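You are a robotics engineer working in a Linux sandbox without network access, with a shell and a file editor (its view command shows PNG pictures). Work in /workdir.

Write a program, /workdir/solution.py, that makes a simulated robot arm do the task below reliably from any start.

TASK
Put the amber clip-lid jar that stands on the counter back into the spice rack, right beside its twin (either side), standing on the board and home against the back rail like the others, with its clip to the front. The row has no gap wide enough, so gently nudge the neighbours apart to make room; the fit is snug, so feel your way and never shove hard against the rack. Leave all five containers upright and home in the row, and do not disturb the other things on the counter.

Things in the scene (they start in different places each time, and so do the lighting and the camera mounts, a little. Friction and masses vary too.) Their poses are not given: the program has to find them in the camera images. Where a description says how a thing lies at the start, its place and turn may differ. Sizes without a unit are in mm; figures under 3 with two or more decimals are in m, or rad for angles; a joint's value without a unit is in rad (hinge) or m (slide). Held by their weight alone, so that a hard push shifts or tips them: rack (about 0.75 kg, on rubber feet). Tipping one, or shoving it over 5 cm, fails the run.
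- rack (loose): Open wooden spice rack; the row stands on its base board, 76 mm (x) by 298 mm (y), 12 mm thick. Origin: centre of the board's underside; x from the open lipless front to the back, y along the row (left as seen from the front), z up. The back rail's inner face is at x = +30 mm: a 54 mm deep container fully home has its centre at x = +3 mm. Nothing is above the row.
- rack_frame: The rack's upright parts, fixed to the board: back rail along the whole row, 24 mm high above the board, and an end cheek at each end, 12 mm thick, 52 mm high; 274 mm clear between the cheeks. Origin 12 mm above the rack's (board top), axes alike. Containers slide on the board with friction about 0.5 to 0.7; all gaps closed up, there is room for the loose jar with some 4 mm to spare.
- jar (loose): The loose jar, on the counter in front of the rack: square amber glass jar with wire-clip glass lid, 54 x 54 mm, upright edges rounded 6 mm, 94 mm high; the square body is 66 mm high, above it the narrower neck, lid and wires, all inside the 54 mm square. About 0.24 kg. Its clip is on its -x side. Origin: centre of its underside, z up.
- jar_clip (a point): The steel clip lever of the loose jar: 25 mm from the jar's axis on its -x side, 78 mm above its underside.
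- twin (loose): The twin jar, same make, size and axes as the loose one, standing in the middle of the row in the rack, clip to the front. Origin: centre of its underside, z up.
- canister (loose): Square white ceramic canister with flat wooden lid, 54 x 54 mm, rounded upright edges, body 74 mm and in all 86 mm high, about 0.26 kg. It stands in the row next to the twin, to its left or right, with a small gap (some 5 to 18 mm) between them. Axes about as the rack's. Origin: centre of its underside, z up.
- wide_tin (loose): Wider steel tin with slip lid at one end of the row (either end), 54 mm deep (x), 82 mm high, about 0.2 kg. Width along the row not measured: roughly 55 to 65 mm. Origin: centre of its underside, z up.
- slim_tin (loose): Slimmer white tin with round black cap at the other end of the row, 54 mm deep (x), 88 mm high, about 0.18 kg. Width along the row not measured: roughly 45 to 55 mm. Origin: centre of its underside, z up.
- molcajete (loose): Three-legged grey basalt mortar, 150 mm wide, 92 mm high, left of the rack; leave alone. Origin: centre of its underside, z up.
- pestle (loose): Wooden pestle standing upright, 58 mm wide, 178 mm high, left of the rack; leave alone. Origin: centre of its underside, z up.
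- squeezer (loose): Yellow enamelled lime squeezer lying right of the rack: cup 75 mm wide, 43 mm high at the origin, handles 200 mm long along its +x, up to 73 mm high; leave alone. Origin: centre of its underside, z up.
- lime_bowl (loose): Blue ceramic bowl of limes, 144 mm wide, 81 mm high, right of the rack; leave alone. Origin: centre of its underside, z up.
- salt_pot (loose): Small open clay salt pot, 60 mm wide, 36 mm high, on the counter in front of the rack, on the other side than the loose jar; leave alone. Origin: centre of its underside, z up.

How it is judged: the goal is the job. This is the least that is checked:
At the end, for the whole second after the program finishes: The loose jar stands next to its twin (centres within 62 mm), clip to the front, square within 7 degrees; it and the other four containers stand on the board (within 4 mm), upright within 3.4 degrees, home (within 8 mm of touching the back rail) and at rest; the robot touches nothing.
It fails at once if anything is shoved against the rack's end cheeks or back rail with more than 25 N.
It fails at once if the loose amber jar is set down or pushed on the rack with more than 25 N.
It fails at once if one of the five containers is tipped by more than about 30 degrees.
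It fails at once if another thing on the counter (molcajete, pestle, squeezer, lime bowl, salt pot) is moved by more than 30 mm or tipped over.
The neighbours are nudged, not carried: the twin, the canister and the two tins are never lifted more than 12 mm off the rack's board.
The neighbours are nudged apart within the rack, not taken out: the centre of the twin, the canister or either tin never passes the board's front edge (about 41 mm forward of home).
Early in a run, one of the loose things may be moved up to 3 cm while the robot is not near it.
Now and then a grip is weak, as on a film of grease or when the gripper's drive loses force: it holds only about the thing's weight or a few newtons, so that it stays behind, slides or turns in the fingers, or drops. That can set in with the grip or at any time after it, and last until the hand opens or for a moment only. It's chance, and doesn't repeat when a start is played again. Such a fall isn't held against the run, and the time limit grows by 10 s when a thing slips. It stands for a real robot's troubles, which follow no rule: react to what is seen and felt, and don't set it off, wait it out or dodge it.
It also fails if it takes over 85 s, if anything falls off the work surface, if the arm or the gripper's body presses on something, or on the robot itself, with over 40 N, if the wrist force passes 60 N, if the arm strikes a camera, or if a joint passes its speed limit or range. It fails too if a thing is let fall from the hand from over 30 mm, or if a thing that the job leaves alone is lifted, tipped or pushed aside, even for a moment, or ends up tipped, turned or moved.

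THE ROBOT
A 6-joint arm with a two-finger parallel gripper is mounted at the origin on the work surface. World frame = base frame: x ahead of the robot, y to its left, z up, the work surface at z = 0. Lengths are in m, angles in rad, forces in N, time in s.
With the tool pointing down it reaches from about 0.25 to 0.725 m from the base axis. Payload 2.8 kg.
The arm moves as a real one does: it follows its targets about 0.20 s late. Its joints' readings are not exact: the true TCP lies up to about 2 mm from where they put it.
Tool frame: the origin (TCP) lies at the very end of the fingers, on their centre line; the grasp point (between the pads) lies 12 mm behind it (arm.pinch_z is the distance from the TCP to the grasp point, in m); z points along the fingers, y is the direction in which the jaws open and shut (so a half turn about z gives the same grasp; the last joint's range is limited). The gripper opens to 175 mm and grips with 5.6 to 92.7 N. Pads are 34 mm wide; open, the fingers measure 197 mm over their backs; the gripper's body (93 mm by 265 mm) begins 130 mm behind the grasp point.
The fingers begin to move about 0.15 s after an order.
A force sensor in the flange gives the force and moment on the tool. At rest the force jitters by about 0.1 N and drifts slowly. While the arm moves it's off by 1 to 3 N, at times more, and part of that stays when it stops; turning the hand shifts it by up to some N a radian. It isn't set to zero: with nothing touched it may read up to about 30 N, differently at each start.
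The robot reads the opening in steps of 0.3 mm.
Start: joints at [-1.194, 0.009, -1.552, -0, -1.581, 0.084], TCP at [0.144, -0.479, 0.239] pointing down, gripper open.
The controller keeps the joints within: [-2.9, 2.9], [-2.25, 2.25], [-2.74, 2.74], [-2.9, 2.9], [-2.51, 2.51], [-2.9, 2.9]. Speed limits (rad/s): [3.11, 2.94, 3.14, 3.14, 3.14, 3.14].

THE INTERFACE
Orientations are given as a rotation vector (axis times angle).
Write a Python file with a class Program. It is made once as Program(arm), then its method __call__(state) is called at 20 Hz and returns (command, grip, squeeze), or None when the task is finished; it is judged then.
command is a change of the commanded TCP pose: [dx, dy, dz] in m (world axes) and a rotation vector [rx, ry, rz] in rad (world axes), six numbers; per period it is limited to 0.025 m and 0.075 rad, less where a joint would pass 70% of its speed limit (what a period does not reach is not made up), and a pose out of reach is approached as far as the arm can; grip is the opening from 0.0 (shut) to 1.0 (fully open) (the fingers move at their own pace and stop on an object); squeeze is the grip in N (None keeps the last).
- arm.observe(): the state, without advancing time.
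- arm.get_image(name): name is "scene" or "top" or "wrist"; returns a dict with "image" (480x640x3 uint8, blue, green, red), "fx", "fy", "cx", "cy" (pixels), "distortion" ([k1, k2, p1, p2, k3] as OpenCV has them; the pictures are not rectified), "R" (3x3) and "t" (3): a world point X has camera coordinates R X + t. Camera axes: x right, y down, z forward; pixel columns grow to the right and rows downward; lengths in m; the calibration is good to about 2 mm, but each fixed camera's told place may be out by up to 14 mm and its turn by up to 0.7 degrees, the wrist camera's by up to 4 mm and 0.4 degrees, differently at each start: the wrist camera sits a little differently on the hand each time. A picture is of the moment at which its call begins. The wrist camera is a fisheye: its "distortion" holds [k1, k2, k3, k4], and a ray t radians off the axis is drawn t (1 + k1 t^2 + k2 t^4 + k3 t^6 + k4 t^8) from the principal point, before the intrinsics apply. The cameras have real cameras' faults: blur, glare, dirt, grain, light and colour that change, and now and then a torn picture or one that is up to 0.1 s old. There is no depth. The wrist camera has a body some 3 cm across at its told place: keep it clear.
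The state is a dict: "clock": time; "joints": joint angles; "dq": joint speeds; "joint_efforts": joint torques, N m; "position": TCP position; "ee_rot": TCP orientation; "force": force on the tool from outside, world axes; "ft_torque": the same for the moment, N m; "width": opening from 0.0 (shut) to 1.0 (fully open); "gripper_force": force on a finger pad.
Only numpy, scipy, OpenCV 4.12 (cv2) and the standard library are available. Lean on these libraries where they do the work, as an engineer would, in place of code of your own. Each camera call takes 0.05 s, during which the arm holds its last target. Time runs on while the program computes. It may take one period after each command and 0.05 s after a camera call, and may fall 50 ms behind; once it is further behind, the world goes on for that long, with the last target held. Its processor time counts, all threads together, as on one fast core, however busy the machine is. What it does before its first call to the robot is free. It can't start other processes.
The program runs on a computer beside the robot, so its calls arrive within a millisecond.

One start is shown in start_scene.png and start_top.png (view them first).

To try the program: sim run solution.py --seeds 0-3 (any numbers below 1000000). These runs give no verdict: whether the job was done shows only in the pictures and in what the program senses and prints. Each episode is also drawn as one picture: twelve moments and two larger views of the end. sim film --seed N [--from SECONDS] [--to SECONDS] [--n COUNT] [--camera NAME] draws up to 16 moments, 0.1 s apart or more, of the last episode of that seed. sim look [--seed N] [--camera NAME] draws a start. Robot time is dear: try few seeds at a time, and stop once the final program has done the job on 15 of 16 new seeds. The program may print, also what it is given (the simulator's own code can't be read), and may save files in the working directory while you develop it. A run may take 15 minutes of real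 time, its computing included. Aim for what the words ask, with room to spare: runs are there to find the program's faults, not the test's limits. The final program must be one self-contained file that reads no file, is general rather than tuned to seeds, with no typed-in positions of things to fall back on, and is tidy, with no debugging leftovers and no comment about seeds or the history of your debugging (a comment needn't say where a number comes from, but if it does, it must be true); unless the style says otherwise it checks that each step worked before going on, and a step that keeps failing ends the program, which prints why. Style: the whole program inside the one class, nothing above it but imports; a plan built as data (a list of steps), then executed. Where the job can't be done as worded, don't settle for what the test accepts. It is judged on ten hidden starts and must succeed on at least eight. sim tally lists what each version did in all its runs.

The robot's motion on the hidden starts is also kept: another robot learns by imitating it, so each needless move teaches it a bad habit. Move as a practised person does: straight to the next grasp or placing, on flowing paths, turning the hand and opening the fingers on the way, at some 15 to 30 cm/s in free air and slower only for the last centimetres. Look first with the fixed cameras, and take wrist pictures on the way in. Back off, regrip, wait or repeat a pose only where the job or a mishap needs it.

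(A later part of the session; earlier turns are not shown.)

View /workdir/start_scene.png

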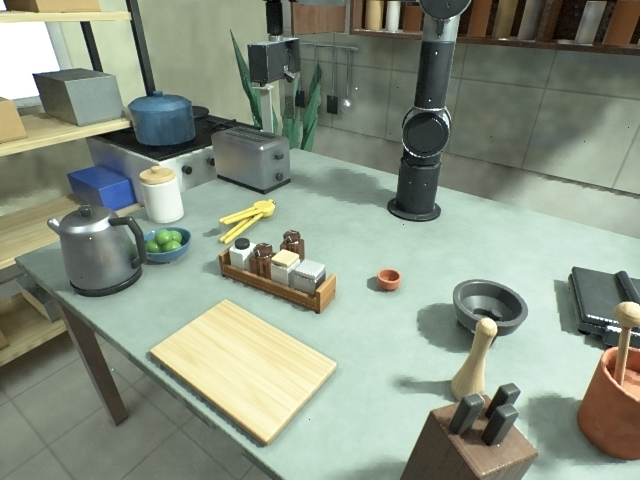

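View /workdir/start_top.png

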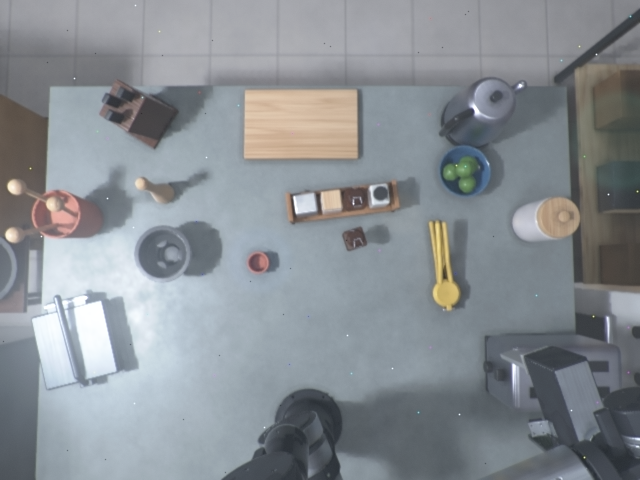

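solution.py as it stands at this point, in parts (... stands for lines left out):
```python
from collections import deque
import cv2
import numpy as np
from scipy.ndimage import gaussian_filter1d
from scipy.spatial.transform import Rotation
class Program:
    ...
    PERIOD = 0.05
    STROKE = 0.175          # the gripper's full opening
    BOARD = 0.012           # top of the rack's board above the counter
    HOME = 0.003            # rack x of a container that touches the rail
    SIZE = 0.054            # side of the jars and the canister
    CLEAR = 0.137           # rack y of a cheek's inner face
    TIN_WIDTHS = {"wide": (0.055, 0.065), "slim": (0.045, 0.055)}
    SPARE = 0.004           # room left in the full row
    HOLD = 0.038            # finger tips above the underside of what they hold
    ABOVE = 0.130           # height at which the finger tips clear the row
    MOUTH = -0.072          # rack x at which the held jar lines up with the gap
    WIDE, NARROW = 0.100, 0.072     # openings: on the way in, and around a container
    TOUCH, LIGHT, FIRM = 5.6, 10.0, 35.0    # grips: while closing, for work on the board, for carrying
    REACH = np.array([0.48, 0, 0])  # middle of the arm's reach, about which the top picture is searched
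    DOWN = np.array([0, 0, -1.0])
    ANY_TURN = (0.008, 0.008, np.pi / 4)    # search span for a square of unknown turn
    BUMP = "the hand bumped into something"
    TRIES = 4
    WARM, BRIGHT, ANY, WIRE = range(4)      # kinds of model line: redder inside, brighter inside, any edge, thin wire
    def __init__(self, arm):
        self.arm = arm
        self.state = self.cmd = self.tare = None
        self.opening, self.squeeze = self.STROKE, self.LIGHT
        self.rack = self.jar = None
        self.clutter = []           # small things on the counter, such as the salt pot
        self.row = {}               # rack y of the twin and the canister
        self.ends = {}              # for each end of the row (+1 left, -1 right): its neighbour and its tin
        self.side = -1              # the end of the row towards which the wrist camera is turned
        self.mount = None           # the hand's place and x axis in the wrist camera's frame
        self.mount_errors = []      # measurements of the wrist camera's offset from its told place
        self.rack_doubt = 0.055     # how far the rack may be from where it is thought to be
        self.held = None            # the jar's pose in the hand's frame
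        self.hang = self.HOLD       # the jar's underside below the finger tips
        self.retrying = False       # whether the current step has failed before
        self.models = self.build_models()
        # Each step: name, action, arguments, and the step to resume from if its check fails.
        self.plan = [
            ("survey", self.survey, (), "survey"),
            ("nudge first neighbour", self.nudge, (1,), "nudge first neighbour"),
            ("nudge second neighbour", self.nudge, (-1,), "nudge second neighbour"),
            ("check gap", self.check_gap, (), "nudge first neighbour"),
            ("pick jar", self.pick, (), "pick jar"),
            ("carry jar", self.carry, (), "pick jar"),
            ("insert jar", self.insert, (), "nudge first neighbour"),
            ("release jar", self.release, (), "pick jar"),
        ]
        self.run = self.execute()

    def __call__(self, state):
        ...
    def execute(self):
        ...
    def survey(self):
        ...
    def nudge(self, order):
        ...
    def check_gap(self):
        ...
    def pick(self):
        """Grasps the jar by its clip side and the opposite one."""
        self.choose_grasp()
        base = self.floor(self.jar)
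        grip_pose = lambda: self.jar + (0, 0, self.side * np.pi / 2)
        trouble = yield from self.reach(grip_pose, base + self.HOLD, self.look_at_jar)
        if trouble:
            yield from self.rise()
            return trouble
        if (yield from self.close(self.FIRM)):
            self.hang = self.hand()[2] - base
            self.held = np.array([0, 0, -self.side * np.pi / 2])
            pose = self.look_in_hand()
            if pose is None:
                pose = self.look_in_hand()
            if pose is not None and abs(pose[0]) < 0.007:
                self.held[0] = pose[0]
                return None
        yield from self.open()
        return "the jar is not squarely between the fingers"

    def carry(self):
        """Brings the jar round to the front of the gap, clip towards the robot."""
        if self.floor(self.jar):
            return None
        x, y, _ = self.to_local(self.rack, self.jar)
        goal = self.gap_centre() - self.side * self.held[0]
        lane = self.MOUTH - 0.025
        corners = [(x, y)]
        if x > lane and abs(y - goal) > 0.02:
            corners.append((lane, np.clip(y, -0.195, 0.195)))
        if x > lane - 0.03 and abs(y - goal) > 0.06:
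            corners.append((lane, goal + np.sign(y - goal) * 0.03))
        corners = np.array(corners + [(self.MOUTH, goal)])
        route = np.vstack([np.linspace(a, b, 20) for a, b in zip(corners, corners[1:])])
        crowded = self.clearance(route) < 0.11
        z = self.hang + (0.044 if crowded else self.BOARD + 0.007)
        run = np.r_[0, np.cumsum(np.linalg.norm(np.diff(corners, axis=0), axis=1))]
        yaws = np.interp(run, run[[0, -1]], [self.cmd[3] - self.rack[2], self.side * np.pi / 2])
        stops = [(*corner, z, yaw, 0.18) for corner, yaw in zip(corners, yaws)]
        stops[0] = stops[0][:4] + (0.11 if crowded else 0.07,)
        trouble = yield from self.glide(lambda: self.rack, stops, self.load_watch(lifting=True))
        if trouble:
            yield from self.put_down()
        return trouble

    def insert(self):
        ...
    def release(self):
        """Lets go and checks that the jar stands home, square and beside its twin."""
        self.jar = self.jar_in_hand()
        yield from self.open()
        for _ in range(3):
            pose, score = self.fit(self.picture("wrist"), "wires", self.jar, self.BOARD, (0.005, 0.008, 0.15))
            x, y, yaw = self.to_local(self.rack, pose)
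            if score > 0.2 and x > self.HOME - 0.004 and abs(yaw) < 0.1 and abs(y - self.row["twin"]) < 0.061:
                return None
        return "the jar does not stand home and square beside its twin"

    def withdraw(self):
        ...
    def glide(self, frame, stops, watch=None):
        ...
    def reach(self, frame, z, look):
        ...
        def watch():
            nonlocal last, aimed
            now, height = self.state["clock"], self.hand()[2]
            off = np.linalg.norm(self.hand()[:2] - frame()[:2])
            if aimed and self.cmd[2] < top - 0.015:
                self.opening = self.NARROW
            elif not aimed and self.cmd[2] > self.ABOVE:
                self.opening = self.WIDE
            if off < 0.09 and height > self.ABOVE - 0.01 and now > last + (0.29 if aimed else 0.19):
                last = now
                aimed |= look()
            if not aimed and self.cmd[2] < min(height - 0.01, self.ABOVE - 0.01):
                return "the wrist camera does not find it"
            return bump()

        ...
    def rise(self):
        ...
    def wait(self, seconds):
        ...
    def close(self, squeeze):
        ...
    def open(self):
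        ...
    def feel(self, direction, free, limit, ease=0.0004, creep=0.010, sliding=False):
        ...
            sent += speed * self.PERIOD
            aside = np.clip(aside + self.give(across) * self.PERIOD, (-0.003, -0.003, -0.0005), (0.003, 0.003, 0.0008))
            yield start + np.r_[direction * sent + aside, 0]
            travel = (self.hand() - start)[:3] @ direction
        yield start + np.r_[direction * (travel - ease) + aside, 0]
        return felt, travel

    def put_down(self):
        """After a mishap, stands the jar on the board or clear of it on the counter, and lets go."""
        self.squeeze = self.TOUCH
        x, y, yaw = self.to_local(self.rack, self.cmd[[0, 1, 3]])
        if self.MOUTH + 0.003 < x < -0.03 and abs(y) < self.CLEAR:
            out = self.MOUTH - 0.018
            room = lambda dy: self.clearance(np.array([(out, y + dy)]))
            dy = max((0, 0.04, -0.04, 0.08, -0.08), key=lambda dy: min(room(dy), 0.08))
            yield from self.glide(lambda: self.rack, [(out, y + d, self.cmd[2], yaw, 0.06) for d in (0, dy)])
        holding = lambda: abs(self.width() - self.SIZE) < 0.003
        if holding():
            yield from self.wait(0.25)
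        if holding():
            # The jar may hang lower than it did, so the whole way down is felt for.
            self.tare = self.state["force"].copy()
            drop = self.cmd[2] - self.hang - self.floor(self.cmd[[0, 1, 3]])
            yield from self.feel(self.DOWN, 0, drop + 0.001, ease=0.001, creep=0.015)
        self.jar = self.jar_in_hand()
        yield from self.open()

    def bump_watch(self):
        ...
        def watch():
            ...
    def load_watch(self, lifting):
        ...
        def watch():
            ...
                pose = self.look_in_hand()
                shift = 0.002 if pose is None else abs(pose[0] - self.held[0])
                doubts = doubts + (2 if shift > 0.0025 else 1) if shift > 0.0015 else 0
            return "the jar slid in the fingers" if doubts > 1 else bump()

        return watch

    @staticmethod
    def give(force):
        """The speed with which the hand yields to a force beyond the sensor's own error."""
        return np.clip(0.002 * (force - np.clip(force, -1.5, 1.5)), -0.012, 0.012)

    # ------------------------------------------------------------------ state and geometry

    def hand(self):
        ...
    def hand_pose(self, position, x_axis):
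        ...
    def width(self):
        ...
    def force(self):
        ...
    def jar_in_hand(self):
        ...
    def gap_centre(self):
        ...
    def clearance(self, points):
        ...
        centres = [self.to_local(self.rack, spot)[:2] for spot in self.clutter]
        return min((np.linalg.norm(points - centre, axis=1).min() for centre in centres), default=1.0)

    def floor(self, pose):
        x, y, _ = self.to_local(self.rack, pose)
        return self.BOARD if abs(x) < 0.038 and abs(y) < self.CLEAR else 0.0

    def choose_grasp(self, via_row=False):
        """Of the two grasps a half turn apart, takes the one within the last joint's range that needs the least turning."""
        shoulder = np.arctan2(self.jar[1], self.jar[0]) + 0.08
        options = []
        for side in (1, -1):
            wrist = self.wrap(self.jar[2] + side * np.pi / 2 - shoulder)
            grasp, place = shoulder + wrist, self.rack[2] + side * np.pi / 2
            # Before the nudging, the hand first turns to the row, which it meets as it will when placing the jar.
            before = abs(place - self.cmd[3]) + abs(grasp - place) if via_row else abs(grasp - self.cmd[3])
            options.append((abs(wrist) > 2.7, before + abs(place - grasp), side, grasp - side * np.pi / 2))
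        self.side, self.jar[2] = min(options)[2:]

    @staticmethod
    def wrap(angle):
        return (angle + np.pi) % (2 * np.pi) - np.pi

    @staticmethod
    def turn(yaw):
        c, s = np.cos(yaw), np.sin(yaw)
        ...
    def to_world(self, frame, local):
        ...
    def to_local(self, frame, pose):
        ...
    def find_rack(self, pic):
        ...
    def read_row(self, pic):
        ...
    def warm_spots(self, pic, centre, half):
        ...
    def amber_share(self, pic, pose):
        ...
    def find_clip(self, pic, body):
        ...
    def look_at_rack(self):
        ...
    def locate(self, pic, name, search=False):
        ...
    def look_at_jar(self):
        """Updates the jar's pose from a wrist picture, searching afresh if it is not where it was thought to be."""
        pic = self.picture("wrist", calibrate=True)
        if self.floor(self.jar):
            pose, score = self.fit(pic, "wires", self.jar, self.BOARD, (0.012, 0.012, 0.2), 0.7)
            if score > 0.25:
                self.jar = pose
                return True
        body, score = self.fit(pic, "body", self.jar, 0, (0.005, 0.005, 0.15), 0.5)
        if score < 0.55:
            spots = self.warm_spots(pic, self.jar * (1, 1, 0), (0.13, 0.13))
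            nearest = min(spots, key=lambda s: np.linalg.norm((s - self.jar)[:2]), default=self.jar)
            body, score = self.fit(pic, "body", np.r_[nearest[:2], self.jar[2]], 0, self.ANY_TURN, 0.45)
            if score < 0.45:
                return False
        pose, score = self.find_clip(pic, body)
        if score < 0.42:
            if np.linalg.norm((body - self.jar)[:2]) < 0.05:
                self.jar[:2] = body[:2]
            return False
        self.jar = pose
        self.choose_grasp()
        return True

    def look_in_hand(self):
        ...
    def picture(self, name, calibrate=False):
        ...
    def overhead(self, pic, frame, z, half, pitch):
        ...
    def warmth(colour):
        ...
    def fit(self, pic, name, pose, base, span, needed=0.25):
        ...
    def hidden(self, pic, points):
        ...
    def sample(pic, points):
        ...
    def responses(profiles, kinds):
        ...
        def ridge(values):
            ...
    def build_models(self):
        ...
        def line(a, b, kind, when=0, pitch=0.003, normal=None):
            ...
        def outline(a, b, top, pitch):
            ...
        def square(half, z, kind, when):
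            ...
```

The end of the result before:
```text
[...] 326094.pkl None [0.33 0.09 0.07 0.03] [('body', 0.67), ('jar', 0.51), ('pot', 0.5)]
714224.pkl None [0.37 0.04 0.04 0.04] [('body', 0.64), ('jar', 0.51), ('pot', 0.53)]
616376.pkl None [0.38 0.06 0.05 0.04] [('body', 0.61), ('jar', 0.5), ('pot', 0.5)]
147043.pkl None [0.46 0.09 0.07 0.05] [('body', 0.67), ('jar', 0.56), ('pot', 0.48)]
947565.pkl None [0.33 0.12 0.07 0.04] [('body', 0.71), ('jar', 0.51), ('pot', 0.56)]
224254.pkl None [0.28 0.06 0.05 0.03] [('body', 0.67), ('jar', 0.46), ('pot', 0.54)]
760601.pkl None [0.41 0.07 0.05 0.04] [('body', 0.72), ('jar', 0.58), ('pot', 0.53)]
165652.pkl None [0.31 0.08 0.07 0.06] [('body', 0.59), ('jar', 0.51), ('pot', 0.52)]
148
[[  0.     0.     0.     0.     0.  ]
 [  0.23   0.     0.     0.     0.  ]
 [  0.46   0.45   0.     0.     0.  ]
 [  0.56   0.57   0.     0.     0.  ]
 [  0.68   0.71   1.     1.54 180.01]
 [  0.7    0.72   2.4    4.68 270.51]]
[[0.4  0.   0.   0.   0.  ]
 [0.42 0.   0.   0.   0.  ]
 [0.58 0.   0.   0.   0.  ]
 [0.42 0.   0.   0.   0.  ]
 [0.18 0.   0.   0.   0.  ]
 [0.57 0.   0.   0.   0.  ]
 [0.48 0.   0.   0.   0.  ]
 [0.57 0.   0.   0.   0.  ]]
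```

```bash
cd /workdir && rm allfits.pkl && sed -i 's/if score > 0.2 and x > self.HOME/if score > 0.25 and x > self.HOME/' solution.py && python3 mkdev.py && md5sum solution.py && sim run solution.py --seeds 204-209
```

```text
fd331b7738e660f67e88c57a280ba36c  solution.py
seed 204: ran (23.4 s, 0.05 s of it while the program computed)
  peaks (forces smoothed over 0.04 s; joint_speed as a share of its limit): {'wrist_N': 11.18, 'joint_speed': 0.26}
  printed:
    10.1 s, nudge second neighbour: the twin has not closed up to the end of the row
    The jar is home beside its twin.
seed 205: ran (20.15 s, 0.05 s of it while the program computed)
  peaks (forces smoothed over 0.04 s; joint_speed as a share of its limit): {'wrist_N': 6.19, 'joint_speed': 0.45}
  printed:
    The jar is home beside its twin.
seed 206: ran (20.87 s, 0.07 s of it while the program computed)
  peaks (forces smoothed over 0.04 s; joint_speed as a share of its limit): {'wrist_N': 7.92, 'joint_speed': 0.39}
  printed:
    The jar is home beside its twin.
seed 207: ran (20.55 s)
  peaks (forces smoothed over 0.04 s; joint_speed as a share of its limit): {'wrist_N': 6.61, 'joint_speed': 0.36}
  printed:
    The jar is home beside its twin.
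seed 208: stopped at 11.50 s: the force at the wrist passed 60 N (11.5 s)
  peaks (forces smoothed over 0.04 s; joint_speed as a share of its limit): {'wrist_N': 60.42, 'joint_speed': 0.55}
seed 209: ran (20.85 s)
  peaks (forces smoothed over 0.04 s; joint_speed as a share of its limit): {'wrist_N': 7.13, 'joint_speed': 0.36}
  printed:
    The jar is home beside its twin.
seed 204 drawn, picture: /workdir/pics/film_102_204.png
seed 205 drawn, picture: /workdir/pics/film_102_205.png
seed 206 drawn, picture: /workdir/pics/film_102_206.png
seed 207 drawn, picture: /workdir/pics/film_102_207.png
seed 208 drawn, picture: /workdir/pics/film_102_208.png
seed 209 drawn, picture: /workdir/pics/film_102_209.png
6 run
```

View /workdir/pics/film_102_208.png

```bash
cd /workdir && sim film --seed 208 --from 9.5 --to 11.5 --n 16 --camera wrist; sim film --seed 208 --from 9.5 --to 11.5 --n 16 --camera scene
```

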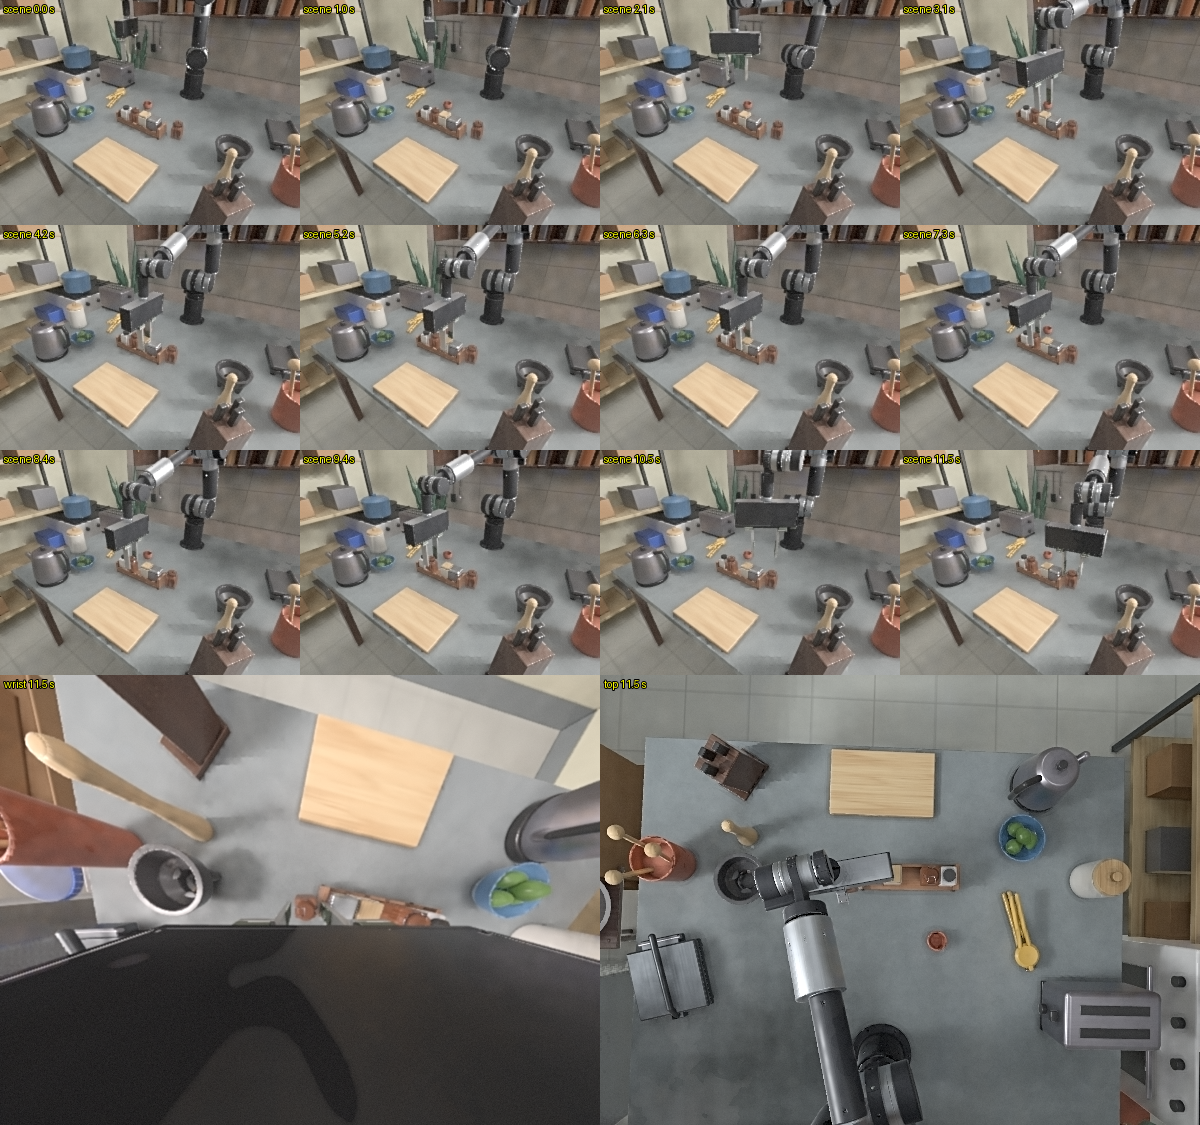

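```text
picture: /workdir/pics/part_6_208.png
picture: /workdir/pics/part_7_208.png
```

```bash
cd /workdir && cat probe2.py; sim run probe2.py --seeds 208 | grep -v drawn; python3 - <<'EOF'
import pickle,glob,os,numpy as np,cv2
from solution import Program
np.set_printoptions(precision=0,suppress=True,linewidth=200);U=np.array([1e3,1e3,57.3])
class Arm:
    def __init__(s,d):s.d=d;s.i=0
    def get_image(s,n):s.i+=1;return s.d[n][s.i%len(s.d[n])]
f=max(glob.glob('data/start_*.pkl'),key=os.path.getmtime);print(f)
d=pickle.load(open(f,'rb'));p=Program(Arm(d));p.state=d['st'];p.cmd=p.hand()
for _ in p.survey():pass
print(p.rack*U,p.to_local(p.rack,p.jar)*U,[p.to_local(p.rack,c)*U for c in p.clutter])
cv2.imwrite('pics/T.png',cv2.resize(d['top'][0]['image'][140:320,110:400],None,fx=4,fy=4,interpolation=cv2.INTER_CUBIC))
EOF
python3 t9.py 2>&1 | cut -c1-100 | tail -34
```

View /workdir/pics/part_6_208.png

```text
import numpy as np, pickle, time
class Program:
    def __init__(s, arm): s.arm=arm
    def __call__(s, st):
        d={'st':st,'wrist':[s.arm.get_image('wrist')],'scene':[s.arm.get_image('scene')],'top':[s.arm.get_image('top') for _ in range(3)]}
        f='data/start_%d.pkl'%(time.time()*1e6%1e11);pickle.dump(d,open(f,'wb'));print(f)
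seed 208: ran (1.55 s)
  peaks (forces smoothed over 0.04 s; joint_speed as a share of its limit): {'wrist_N': 0.04, 'joint_speed': 0.0}
  printed:
    data/start_23837511421.pkl
1 run
data/start_23837511421.pkl
[541. -68.   1.] [-35. 209. -80.] [array([-191.,  -85.,   -1.]), array([ -71., -309.,   -1.]), array([110., 472.,  -1.]), array([ 118., -335.,   -1.])]
100: None [613.3 -68.8 -10.7] [-200.7  109.8 -122. ] pot [array([-153.6,  -99.4])] r59 c47 r59 w2 w5
101: None [632.6  79.7   2. ] [-163.7  -56.6 -131.1] pot [array([-133.5,  117.2])] r65 c41 r63 w0 w0
102: None [638.5 -43.3  -4.7] [-109.7 -216.7  -96.2] pot [] r56 c47 r56 w1 w1 w1 w5 j22 p54 w4 w3 w4
103: None [537.8 -35.4   8.5] [-146.5  350.9 -131.1] pot [array([-153.8,  -89.8])] r62 c49 r62 w2 w1
104: None [574.  129.2  -8.3] [ -39.  -243.3 -111.4] pot [array([-113.9,   46.9]), array([ 47.2, 231
105: None [536.6  20.4  -0.5] [-107.3  198.7  -89.5] pot [array([ -81.6, -231.1])] r68 c35 r67 w1 w1
106: None [ 620.4 -144.4   -1.2] [-225.9   29.1   -8.5] pot [] r61 c56 r60 w1 w0 w1 w1 j20 p53 w3 w2
107: None [596.3 -34.8   5.3] [-166.8  -23.   181.2] pot [array([-171.2,  129.1])] r66 c36 r67 w6 w6
108: None [596.7 -40.1  -3.7] [-152.8   49.4  -79.9] pot [array([-147. ,  -92.6])] r55 c47 r54 w1 w2
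109: None [619.  -26.4  -3.7] [-137.6   48.3   87.3] pot [array([-170.3, -171. ])] r59 c42 r58 w0 w0
110: None [602.   6.   0.] [-218.7  158.3 -127. ] pot [array([-173., -138.])] r63 c49 r63 w2 w1 w0 w
111: None [ 627.7 -135.6    3. ] [-180.3  243.2  -79.8] pot [array([-124.9,  -77. ]), array([ -19.9,
112: None [487.2 157.1 -10.4] [  44.4 -253.    85.6] pot [array([-110.3,   12.1])] r66 c47 r66 w2 w2
113: None [642.6 -48.3   2. ] [-188.2  -38.5  -98.5] pot [] r62 c45 r62 w0 w2 w1 w1 j15 p49 w3 w3 w6
114: None [ 631.3 -167.7    4.6] [-127.6  187.1  -36.7] pot [array([-222.8,   14.5])] r58 c49 r58 w1
115: None [620.8 121.9   7.6] [-129.8 -262.5   95.3] pot [array([-133.5,  109.6]), array([ 58.9, 259
116: None [610.8   8.6  10.3] [-148.8   54.1  150.4] pot [array([-219.1,  -87.7])] r56 c40 r56 w3 w2
117: None [640.8  23.8  -4. ] [-155.4 -155.1  -55.1] pot [array([-199.2,  115.8])] r62 c40 r61 w2 w0
118: None [623.4  -3.6  -7. ] [-127.6   33.5  -32.1] pot [array([-161.1, -161.1])] r63 c36 r62 w2 w4
119: None [620.6  96.1  -8.3] [-106.5 -119.3   12.7] pot [array([-208.4,   39.3])] r63 c35 r63 w40 w
120: None [ 602.9 -196.5    3.7] [-88.  262.9 -42.7] pot [array([-167.5,   12.4])] r59 c46 r60 w2 w2
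121: None [594.   10.6   1.4] [-107.1 -233.5  193.4] pot [array([-164.4,  146.6])] r61 c47 r61 w4 w7
122: None [627.    9.   -7.4] [-99.9 -89.7  -3.4] pot [] r56 c50 r56 w2 w1 w0 w2 j18 p48 w42 w4 w3 w
123: None [627.5 -64.3  -6.5] [-199.9  201.   -77.8] pot [array([-128.8,  -40.5])] r53 c47 r53 w3 w3
124: None [633.  -53.4   5.3] [-105.8  214.4   28.4] pot [array([-227. , -109.2])] r65 c59 r63 w5 w3
125: None [514.4 -72.1  -7.2] [-124.5  -91.8   99.2] pot [array([-72. , 199.7])] r63 c49 r63 w3 w3 w
126: None [565.9   0.1  11.1] [-176.8 -168.5 -112. ] pot [array([-109.2,  201.7])] r68 c35 r67 w1 w2
127: None [ 591.5 -137.8    9. ] [-119.5  -32.7  -77.7] pot [] r57 c49 r56 w1 w4 w2 w1 j20 p50 w6 w4
128: None [518.4 110.5  -1.8] [ -51.6 -270.9 -139.9] pot [array([-171.7,  133.2])] r63 c43 r61 w2 w1
129: None [630.1  50.6   9.7] [-225.4 -254.7  -67.1] pot [] r55 c36 r54 w3 w4 w2 w2 j35 p72 w3 w2 w3
130: None [ 491.1 -124.7   -1.8] [-84.8 333.5 198.1] pot [array([-111.9,  -40.8])] r71 c44 r71 w1 w4
131: None [582.1  90.5  -7.9] [-114.2 -260.3   76.6] pot [array([-208.7,   40.3])] r68 c49 r66 w1 w0
```

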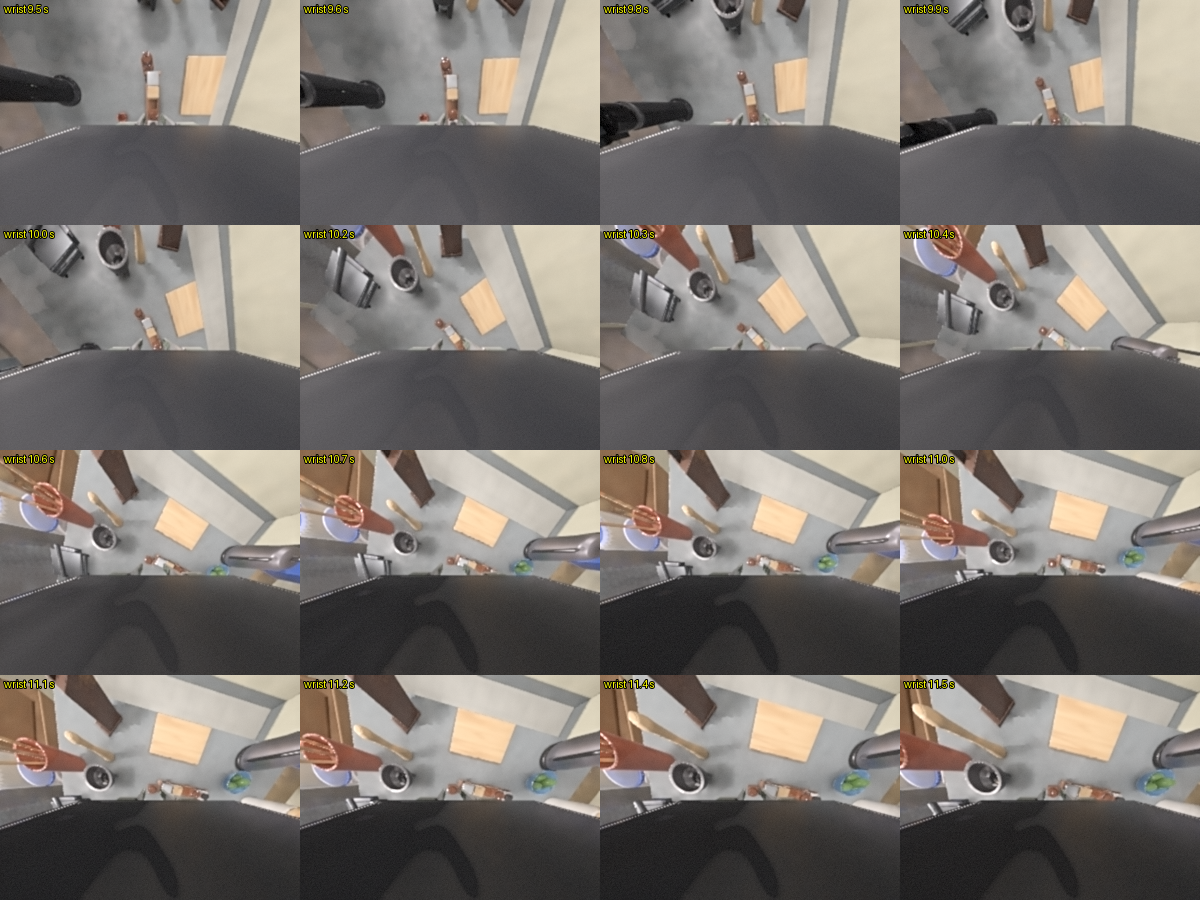

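```bash
cd /workdir && cat > ev_o.py <<'EOF'
import pickle,glob,numpy as np,cv2,t6
from solution import Program
class Arm:
    def __init__(s,d):s.d=d;s.i=0
    def get_image(s,n):s.i+=1;L=s.d.get(n,s.d['top']);return L[s.i%len(L)]
A=[];seen=[]
for f in sorted(glob.glob('data/start_*.pkl'))[::-1]:
    d=pickle.load(open(f,'rb'));p=Program(Arm(d));p.state=d['st'];p.cmd=p.hand()
    for _ in p.survey():pass
    if any(np.linalg.norm(p.rack-r)<.003 for r in seen):continue
    seen.append(p.rack);l=p.to_local(p.rack,p.jar)
    if abs(l[1])<.19:continue
    c=p.overhead(p.picture('top'),p.jar*(1,1,0),.06,(.2,.2),.0014)
    im=np.clip(np.exp(c)*130,0,255).astype('u1')[::-1,::-1].copy();n=im.shape[0]//2
    for r in(.05,.08):cv2.circle(im,(n,n),int(r/.0014),(255,0,0),1)
    cv2.putText(im,f[-9:-4],(2,14),0,.5,(0,0,255),2);A.append(im)
print(len(seen),len(A));t6.sheet(A,6)
EOF
python3 ev_o.py
```

View /workdir/pics/T.png

```text
53 27
```

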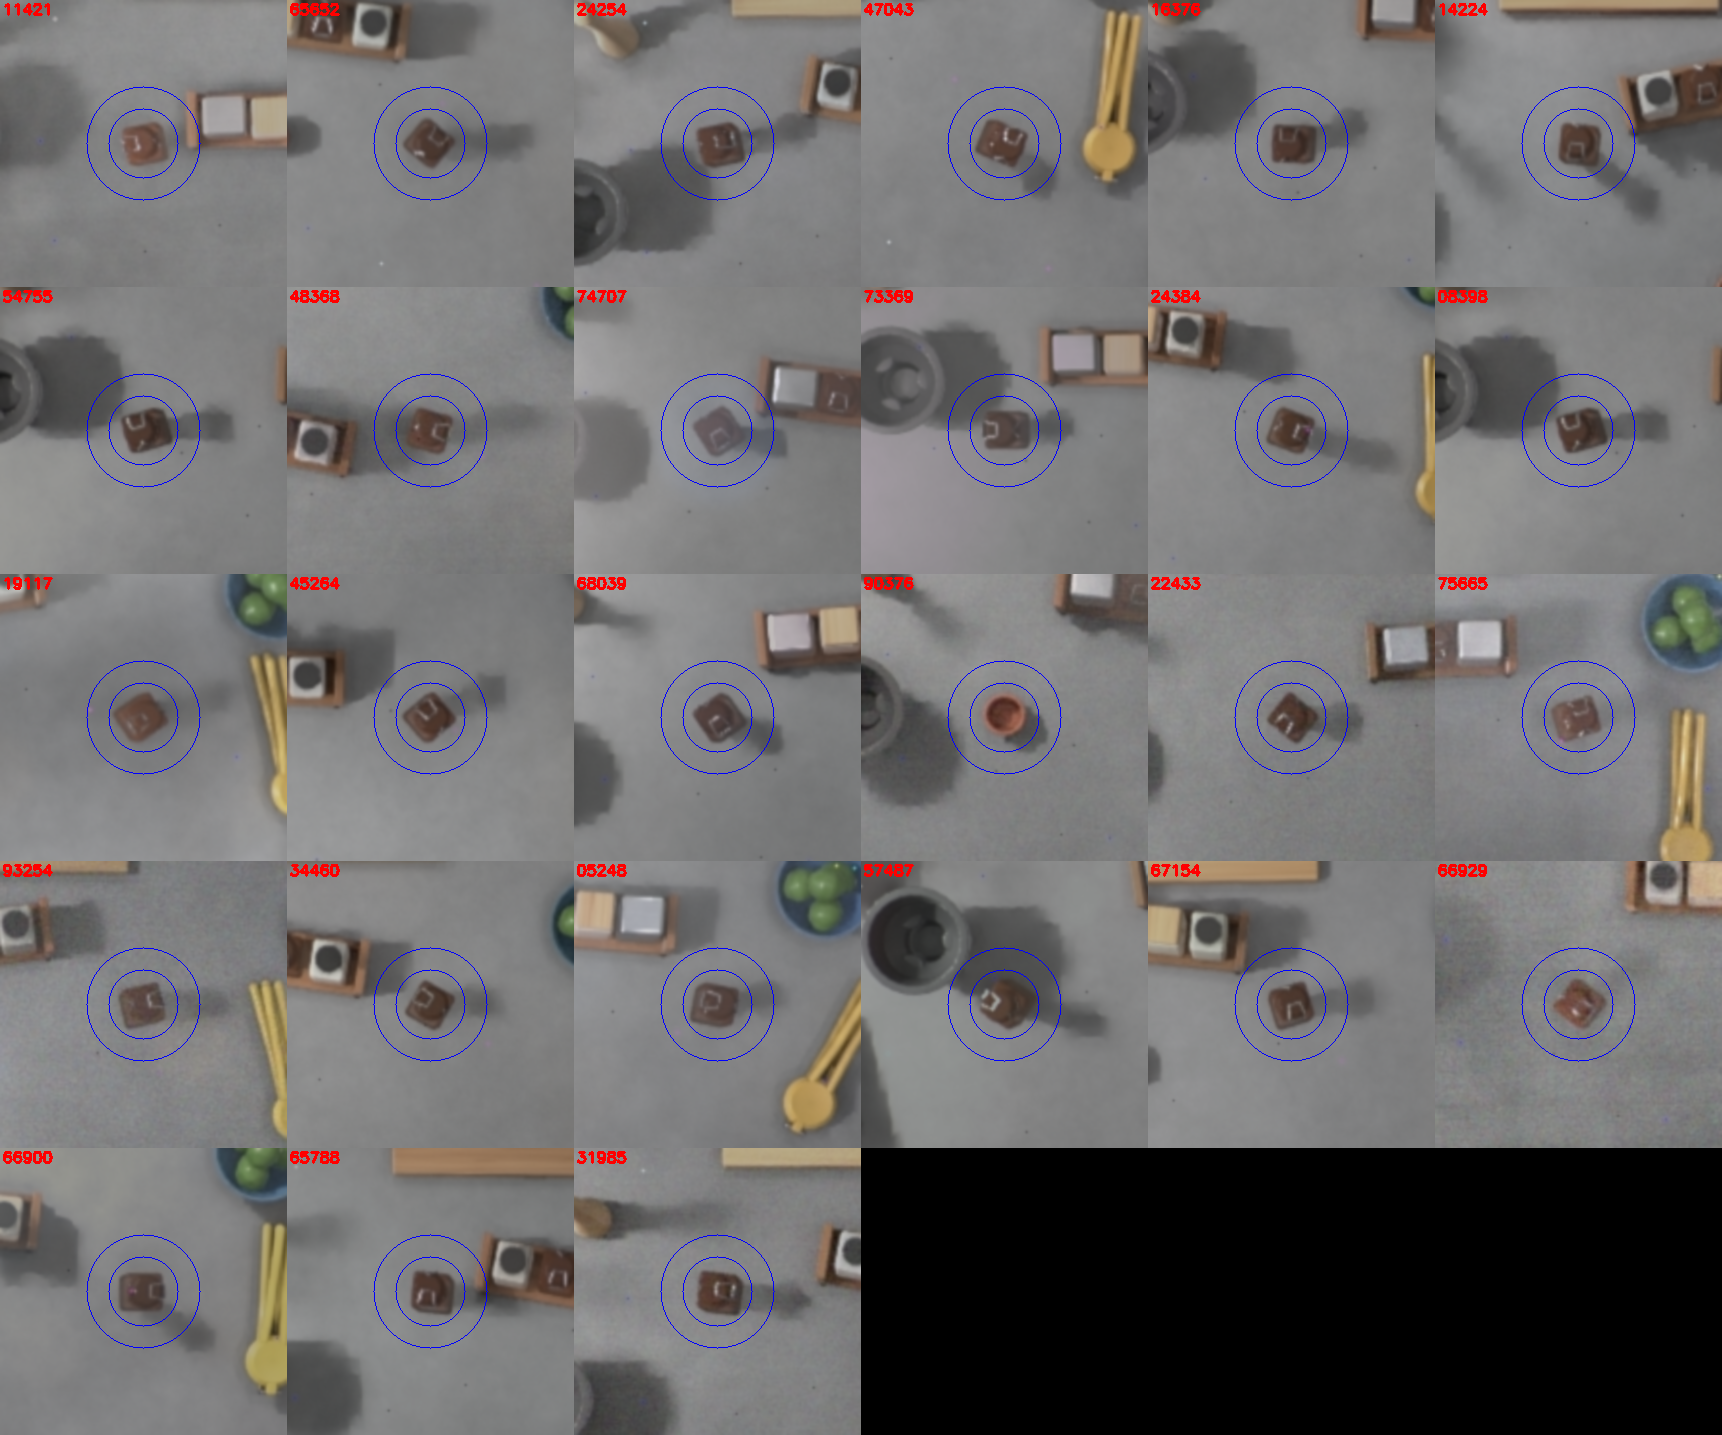

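```bash
cd /workdir && cat > e_final3.py <<'EOF'
from ed import *
rep('''        self.held = None            # the jar's pose in the hand's frame
''','''        self.makeshift = None       # a grasp, relative to the usual one, for a jar that stands too close to the rack
        self.held = None            # the jar's pose in the hand's frame
''')
rep('''        grip_pose = lambda: self.jar + (0, 0, self.side * np.pi / 2)
        trouble = yield from self.reach(grip_pose, base + self.HOLD, self.look_at_jar)
        if trouble:
            yield from self.rise()
            return trouble
''','''        trouble = yield from self.reach(lambda: self.grasp_pose(self.makeshift), base + self.HOLD, self.look_at_jar)
        if trouble:
            yield from self.rise()
            return trouble
        if self.makeshift is not None:
            yield from self.draw_clear()
            return "the jar stood too close to the rack and had to be drawn clear"
''')
rep('''        corners = [(x, y)]
        if x > lane and abs(y - goal) > 0.02:
''','''        corners = [(x, y)]
        away = self.off_rack(np.array(corners))[0]
        if abs(y) > self.CLEAR - 0.03 and 0 < np.linalg.norm(away) < 0.045:
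            # There must be room for the jar to turn beside the cheek.
            corners.append((x, y) + away * (0.052 / np.linalg.norm(away) - 1))
            x, y = corners[-1]
        if x > lane and abs(y - goal) > 0.02:
''')
rep('''            if not aimed and self.cmd[2] < min(height - 0.01, self.ABOVE - 0.01):
                return "the wrist camera does not find it"
''','''            if not aimed and self.cmd[2] < min(height - 0.01, self.ABOVE - 0.01):
                return "the wrist camera does not find it, or the fingers have no room"
''')
rep('''    def put_down(self):
''','''    def draw_clear(self):
        """Slides the jar over the counter, straight away from the rack, and lets go."""
        if (yield from self.close(self.LIGHT)):
            away = self.off_rack(self.to_local(self.rack, self.jar)[None, :2])[0]
            direction = self.turn(self.rack[2])[:, :2] @ away / np.linalg.norm(away)
            _, travel = yield from self.feel(direction, 0.038, 0.030, ease=0, sliding=True)
            self.jar = self.jar + direction * travel
        self.makeshift = None
        yield from self.open()

    def put_down(self):
''')
block('''    def choose_grasp(self, via_row=False):''','''    @staticmethod
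    def wrap(''','''    def off_rack(self, points):
        """The offsets of points in the rack's frame from the nearest cheek or container."""
        offsets = []
        for end, (name, _) in self.ends.items():
            for corner in ((-0.038, self.CLEAR), (self.HOME - self.SIZE / 2, end * self.row[name] - self.SIZE / 2)):
                offsets.append(points - np.clip(points * (1, end), corner, (0.038, self.CLEAR + 0.012)) * (1, end))
        return np.array(offsets)[np.linalg.norm(offsets, axis=2).argmin(0), np.arange(len(points))]

    def grasp_pose(self, change=None):
        usual = self.jar + (0, 0, self.side * np.pi / 2)
        return usual if change is None else self.to_world(usual, change)

    def finger_room(self, change=None):
        """How far the open fingers of a grasp stay from the cheeks and the row."""
        hand = self.to_local(self.rack, self.grasp_pose(change))
        outline = [(x, s * (self.NARROW / 2 + y)) for x in np.linspace(-0.017, 0.017, 9) for y in (0, 0.012) for s in (1, -1)]
        return np.linalg.norm(self.off_rack(hand[:2] + outline @ self.turn(hand[2])[:2, :2].T), axis=1).min()

    def choose_grasp(self, via_row=False):
        """Of the two grasps a half turn apart, takes the one within the last joint's range that needs the least turning.

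        If the rack is in its way, a makeshift grasp is chosen too. Tells whether there is one that has room.
        """
        shoulder = np.arctan2(self.jar[1], self.jar[0]) + 0.08
        options = []
        for side in (1, -1):
            wrist = self.wrap(self.jar[2] + side * np.pi / 2 - shoulder)
            grasp, place = shoulder + wrist, self.rack[2] + side * np.pi / 2
            # Before the nudging, the hand first turns to the row, which it meets as it will when placing the jar.
            before = abs(place - self.cmd[3]) + abs(grasp - place) if via_row else abs(grasp - self.cmd[3])
            options.append((abs(wrist) > 2.7, before + abs(place - grasp), side, grasp))
        self.side, grasp = min(options)[2:]
        self.jar[2] = grasp - self.side * np.pi / 2
        if via_row or self.floor(self.jar) or self.finger_room() > (0.005 if self.makeshift is None else 0.008):
            self.makeshift = None
            return True
        quarter = min((np.pi / 2, -np.pi / 2), key=lambda q: (abs(grasp + q - shoulder) > 2.7, abs(grasp + q - self.cmd[3])))
        changes = [(0, 0, quarter), (0.012, 0, 0), (-0.012, 0, 0), (0, 0.012, quarter), (0, -0.012, quarter)]
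        self.makeshift = max(changes, key=lambda change: min(self.finger_room(change), 0.006))
        return self.finger_room(self.makeshift) > 0.001

''')
rep('''        self.jar = pose
        self.choose_grasp()
        return True
''','''        self.jar = pose
        return self.choose_grasp()
''')
save()
EOF
cat ed.py; python3 e_final3.py; grep -n "def wrap" -B3 solution.py; python3 mkdev.py; mv data/run_*.pkl old/; sim run dev.py --seeds 204,208 | grep -v drawn | sed 's/| rack.*row/row/'
```

```text
s=open('solution.py').read()
def rep(a,b):
    global s
    assert s.count(a)==1,(s.count(a),a)
    s=s.replace(a,b)
def block(a,b,new):
    global s
    i=s.index(a);j=s.index(b,i);s=s[:i]+new+s[j:]
def save():open('solution.py','w').write(s)
539-        return self.finger_room(self.makeshift) > 0.001
540-
541-    @staticmethod
542:    def wrap(angle):
seed 204: ran (20.8 s)
  peaks (forces smoothed over 0.04 s; joint_speed as a share of its limit): {'wrist_N': 8.49, 'joint_speed': 0.26}
  printed:
      0.05 survey -> None row {'c': -33.6, 't': 31.9} jar [ -15.3 -253.1  -19.7] held None
         feel [-0.1 -1.  -0. ] free 22.5 limit 37.5 True 31.4 at [  1.4 -62.5] z-hang 13.6
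      6.60 nudge first neighbour -> None row {'c': -61.8, 't': 31.9} jar [ -11.1 -253.3  -18.8] held None
         feel [0.1 1.  0. ] free 13.5 limit 23.5 True 17.3 at [ 1.9 49.2] z-hang 12.4
      9.50 nudge second neighbour -> None row {'c': -61.8, 't': 49.7} jar [ -11.1 -253.3  -18.8] held None
      9.50 check gap -> None row {'c': -61.8, 't': 49.7} jar [ -11.1 -253.3  -18.8] held None
      12.65 pick jar -> None row {'c': -61.8, 't': 49.7} jar [   5.9 -271.   -19.8] held [-0.  0.]
      15.25 carry jar -> None row {'c': -61.8, 't': 49.7} jar [   5.9 -271.   -19.8] held [-0.  0.]
         feel [ 0.  0. -1.] free 0.0 limit 6.0 True 2.1 at [ 0.3 -5.6] z-hang 12.3
         feel [ 1.  -0.1  0. ] free 0.0 limit 8.0 True 2.8 at [ 2.5 -6.3] z-hang 13.7
      18.00 insert jar -> None row {'c': -61.8, 't': 49.7} jar [   5.9 -271.   -19.8] held [-0.  0.]
      18.25 release jar -> None row {'c': -61.8, 't': 49.7} jar [ 2.5 -6.3 -0. ] held [-0.  0.]
    The jar is home beside its twin.
    data/run_224201129.pkl mount [1.3, -0.5, 2.2] -1 {1: ('twin', 'wide'), -1: ('canister', 'slim')}
seed 208: ran (25.7 s, 0.05 s of it while the program computed)
  peaks (forces smoothed over 0.04 s; joint_speed as a share of its limit): {'wrist_N': 9.59, 'joint_speed': 0.55}
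  printed:
      0.05 survey -> None row {'c': 31.3, 't': -34.2} jar [-35.3 209.4 -79.9] held None
         feel [-0.  1.  0.] free 14.4 limit 29.4 True 19.6 at [ 0.1 50.5] z-hang 13.8
      5.80 nudge first neighbour -> None row {'c': 50.8, 't': -38.7} jar [-37.8 209.  -79.2] held None
         feel [ 0. -1. -0.] free 19.3 limit 29.3 True 25.8 at [  2.5 -64.5] z-hang 12.3
      8.95 nudge second neighbour -> None row {'c': 50.8, 't': -63.4} jar [-37.8 209.  -79.2] held None
      8.95 check gap -> None row {'c': 50.8, 't': -63.4} jar [-37.8 209.  -79.2] held None
         feel [-0.  1.  0.] free 38.0 limit 30.0 False 31.1 at [-27.  215.1] z-hang 1.6
      17.10 pick jar -> None row {'c': 50.8, 't': -63.4} jar [-26.8 216.  -79.8] held [-1.  0.]
      19.45 carry jar -> None row {'c': 50.8, 't': -63.4} jar [-26.8 216.  -79.8] held [-1.  0.]
         feel [ 0.  0. -1.] free 0.0 limit 6.0 False 6.4 at [ 0.1 -6. ] z-hang 10.2
         feel [1. 0. 0.] free 0.0 limit 8.0 True 3.6 at [ 3.3 -5.9] z-hang 12.0
      22.90 insert jar -> None row {'c': 50.8, 't': -63.4} jar [-26.8 216.  -79.8] held [-1.  0.]
      23.15 release jar -> None row {'c': 50.8, 't': -63.4} jar [ 3.3 -6.9  0. ] held [-1.  0.]
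    The jar is home beside its twin.
    data/run_224279262.pkl mount [-0.8, 2.0, -1.5] 1 {1: ('canister', 'wide'), -1: ('twin', 'slim')}
2 run
```

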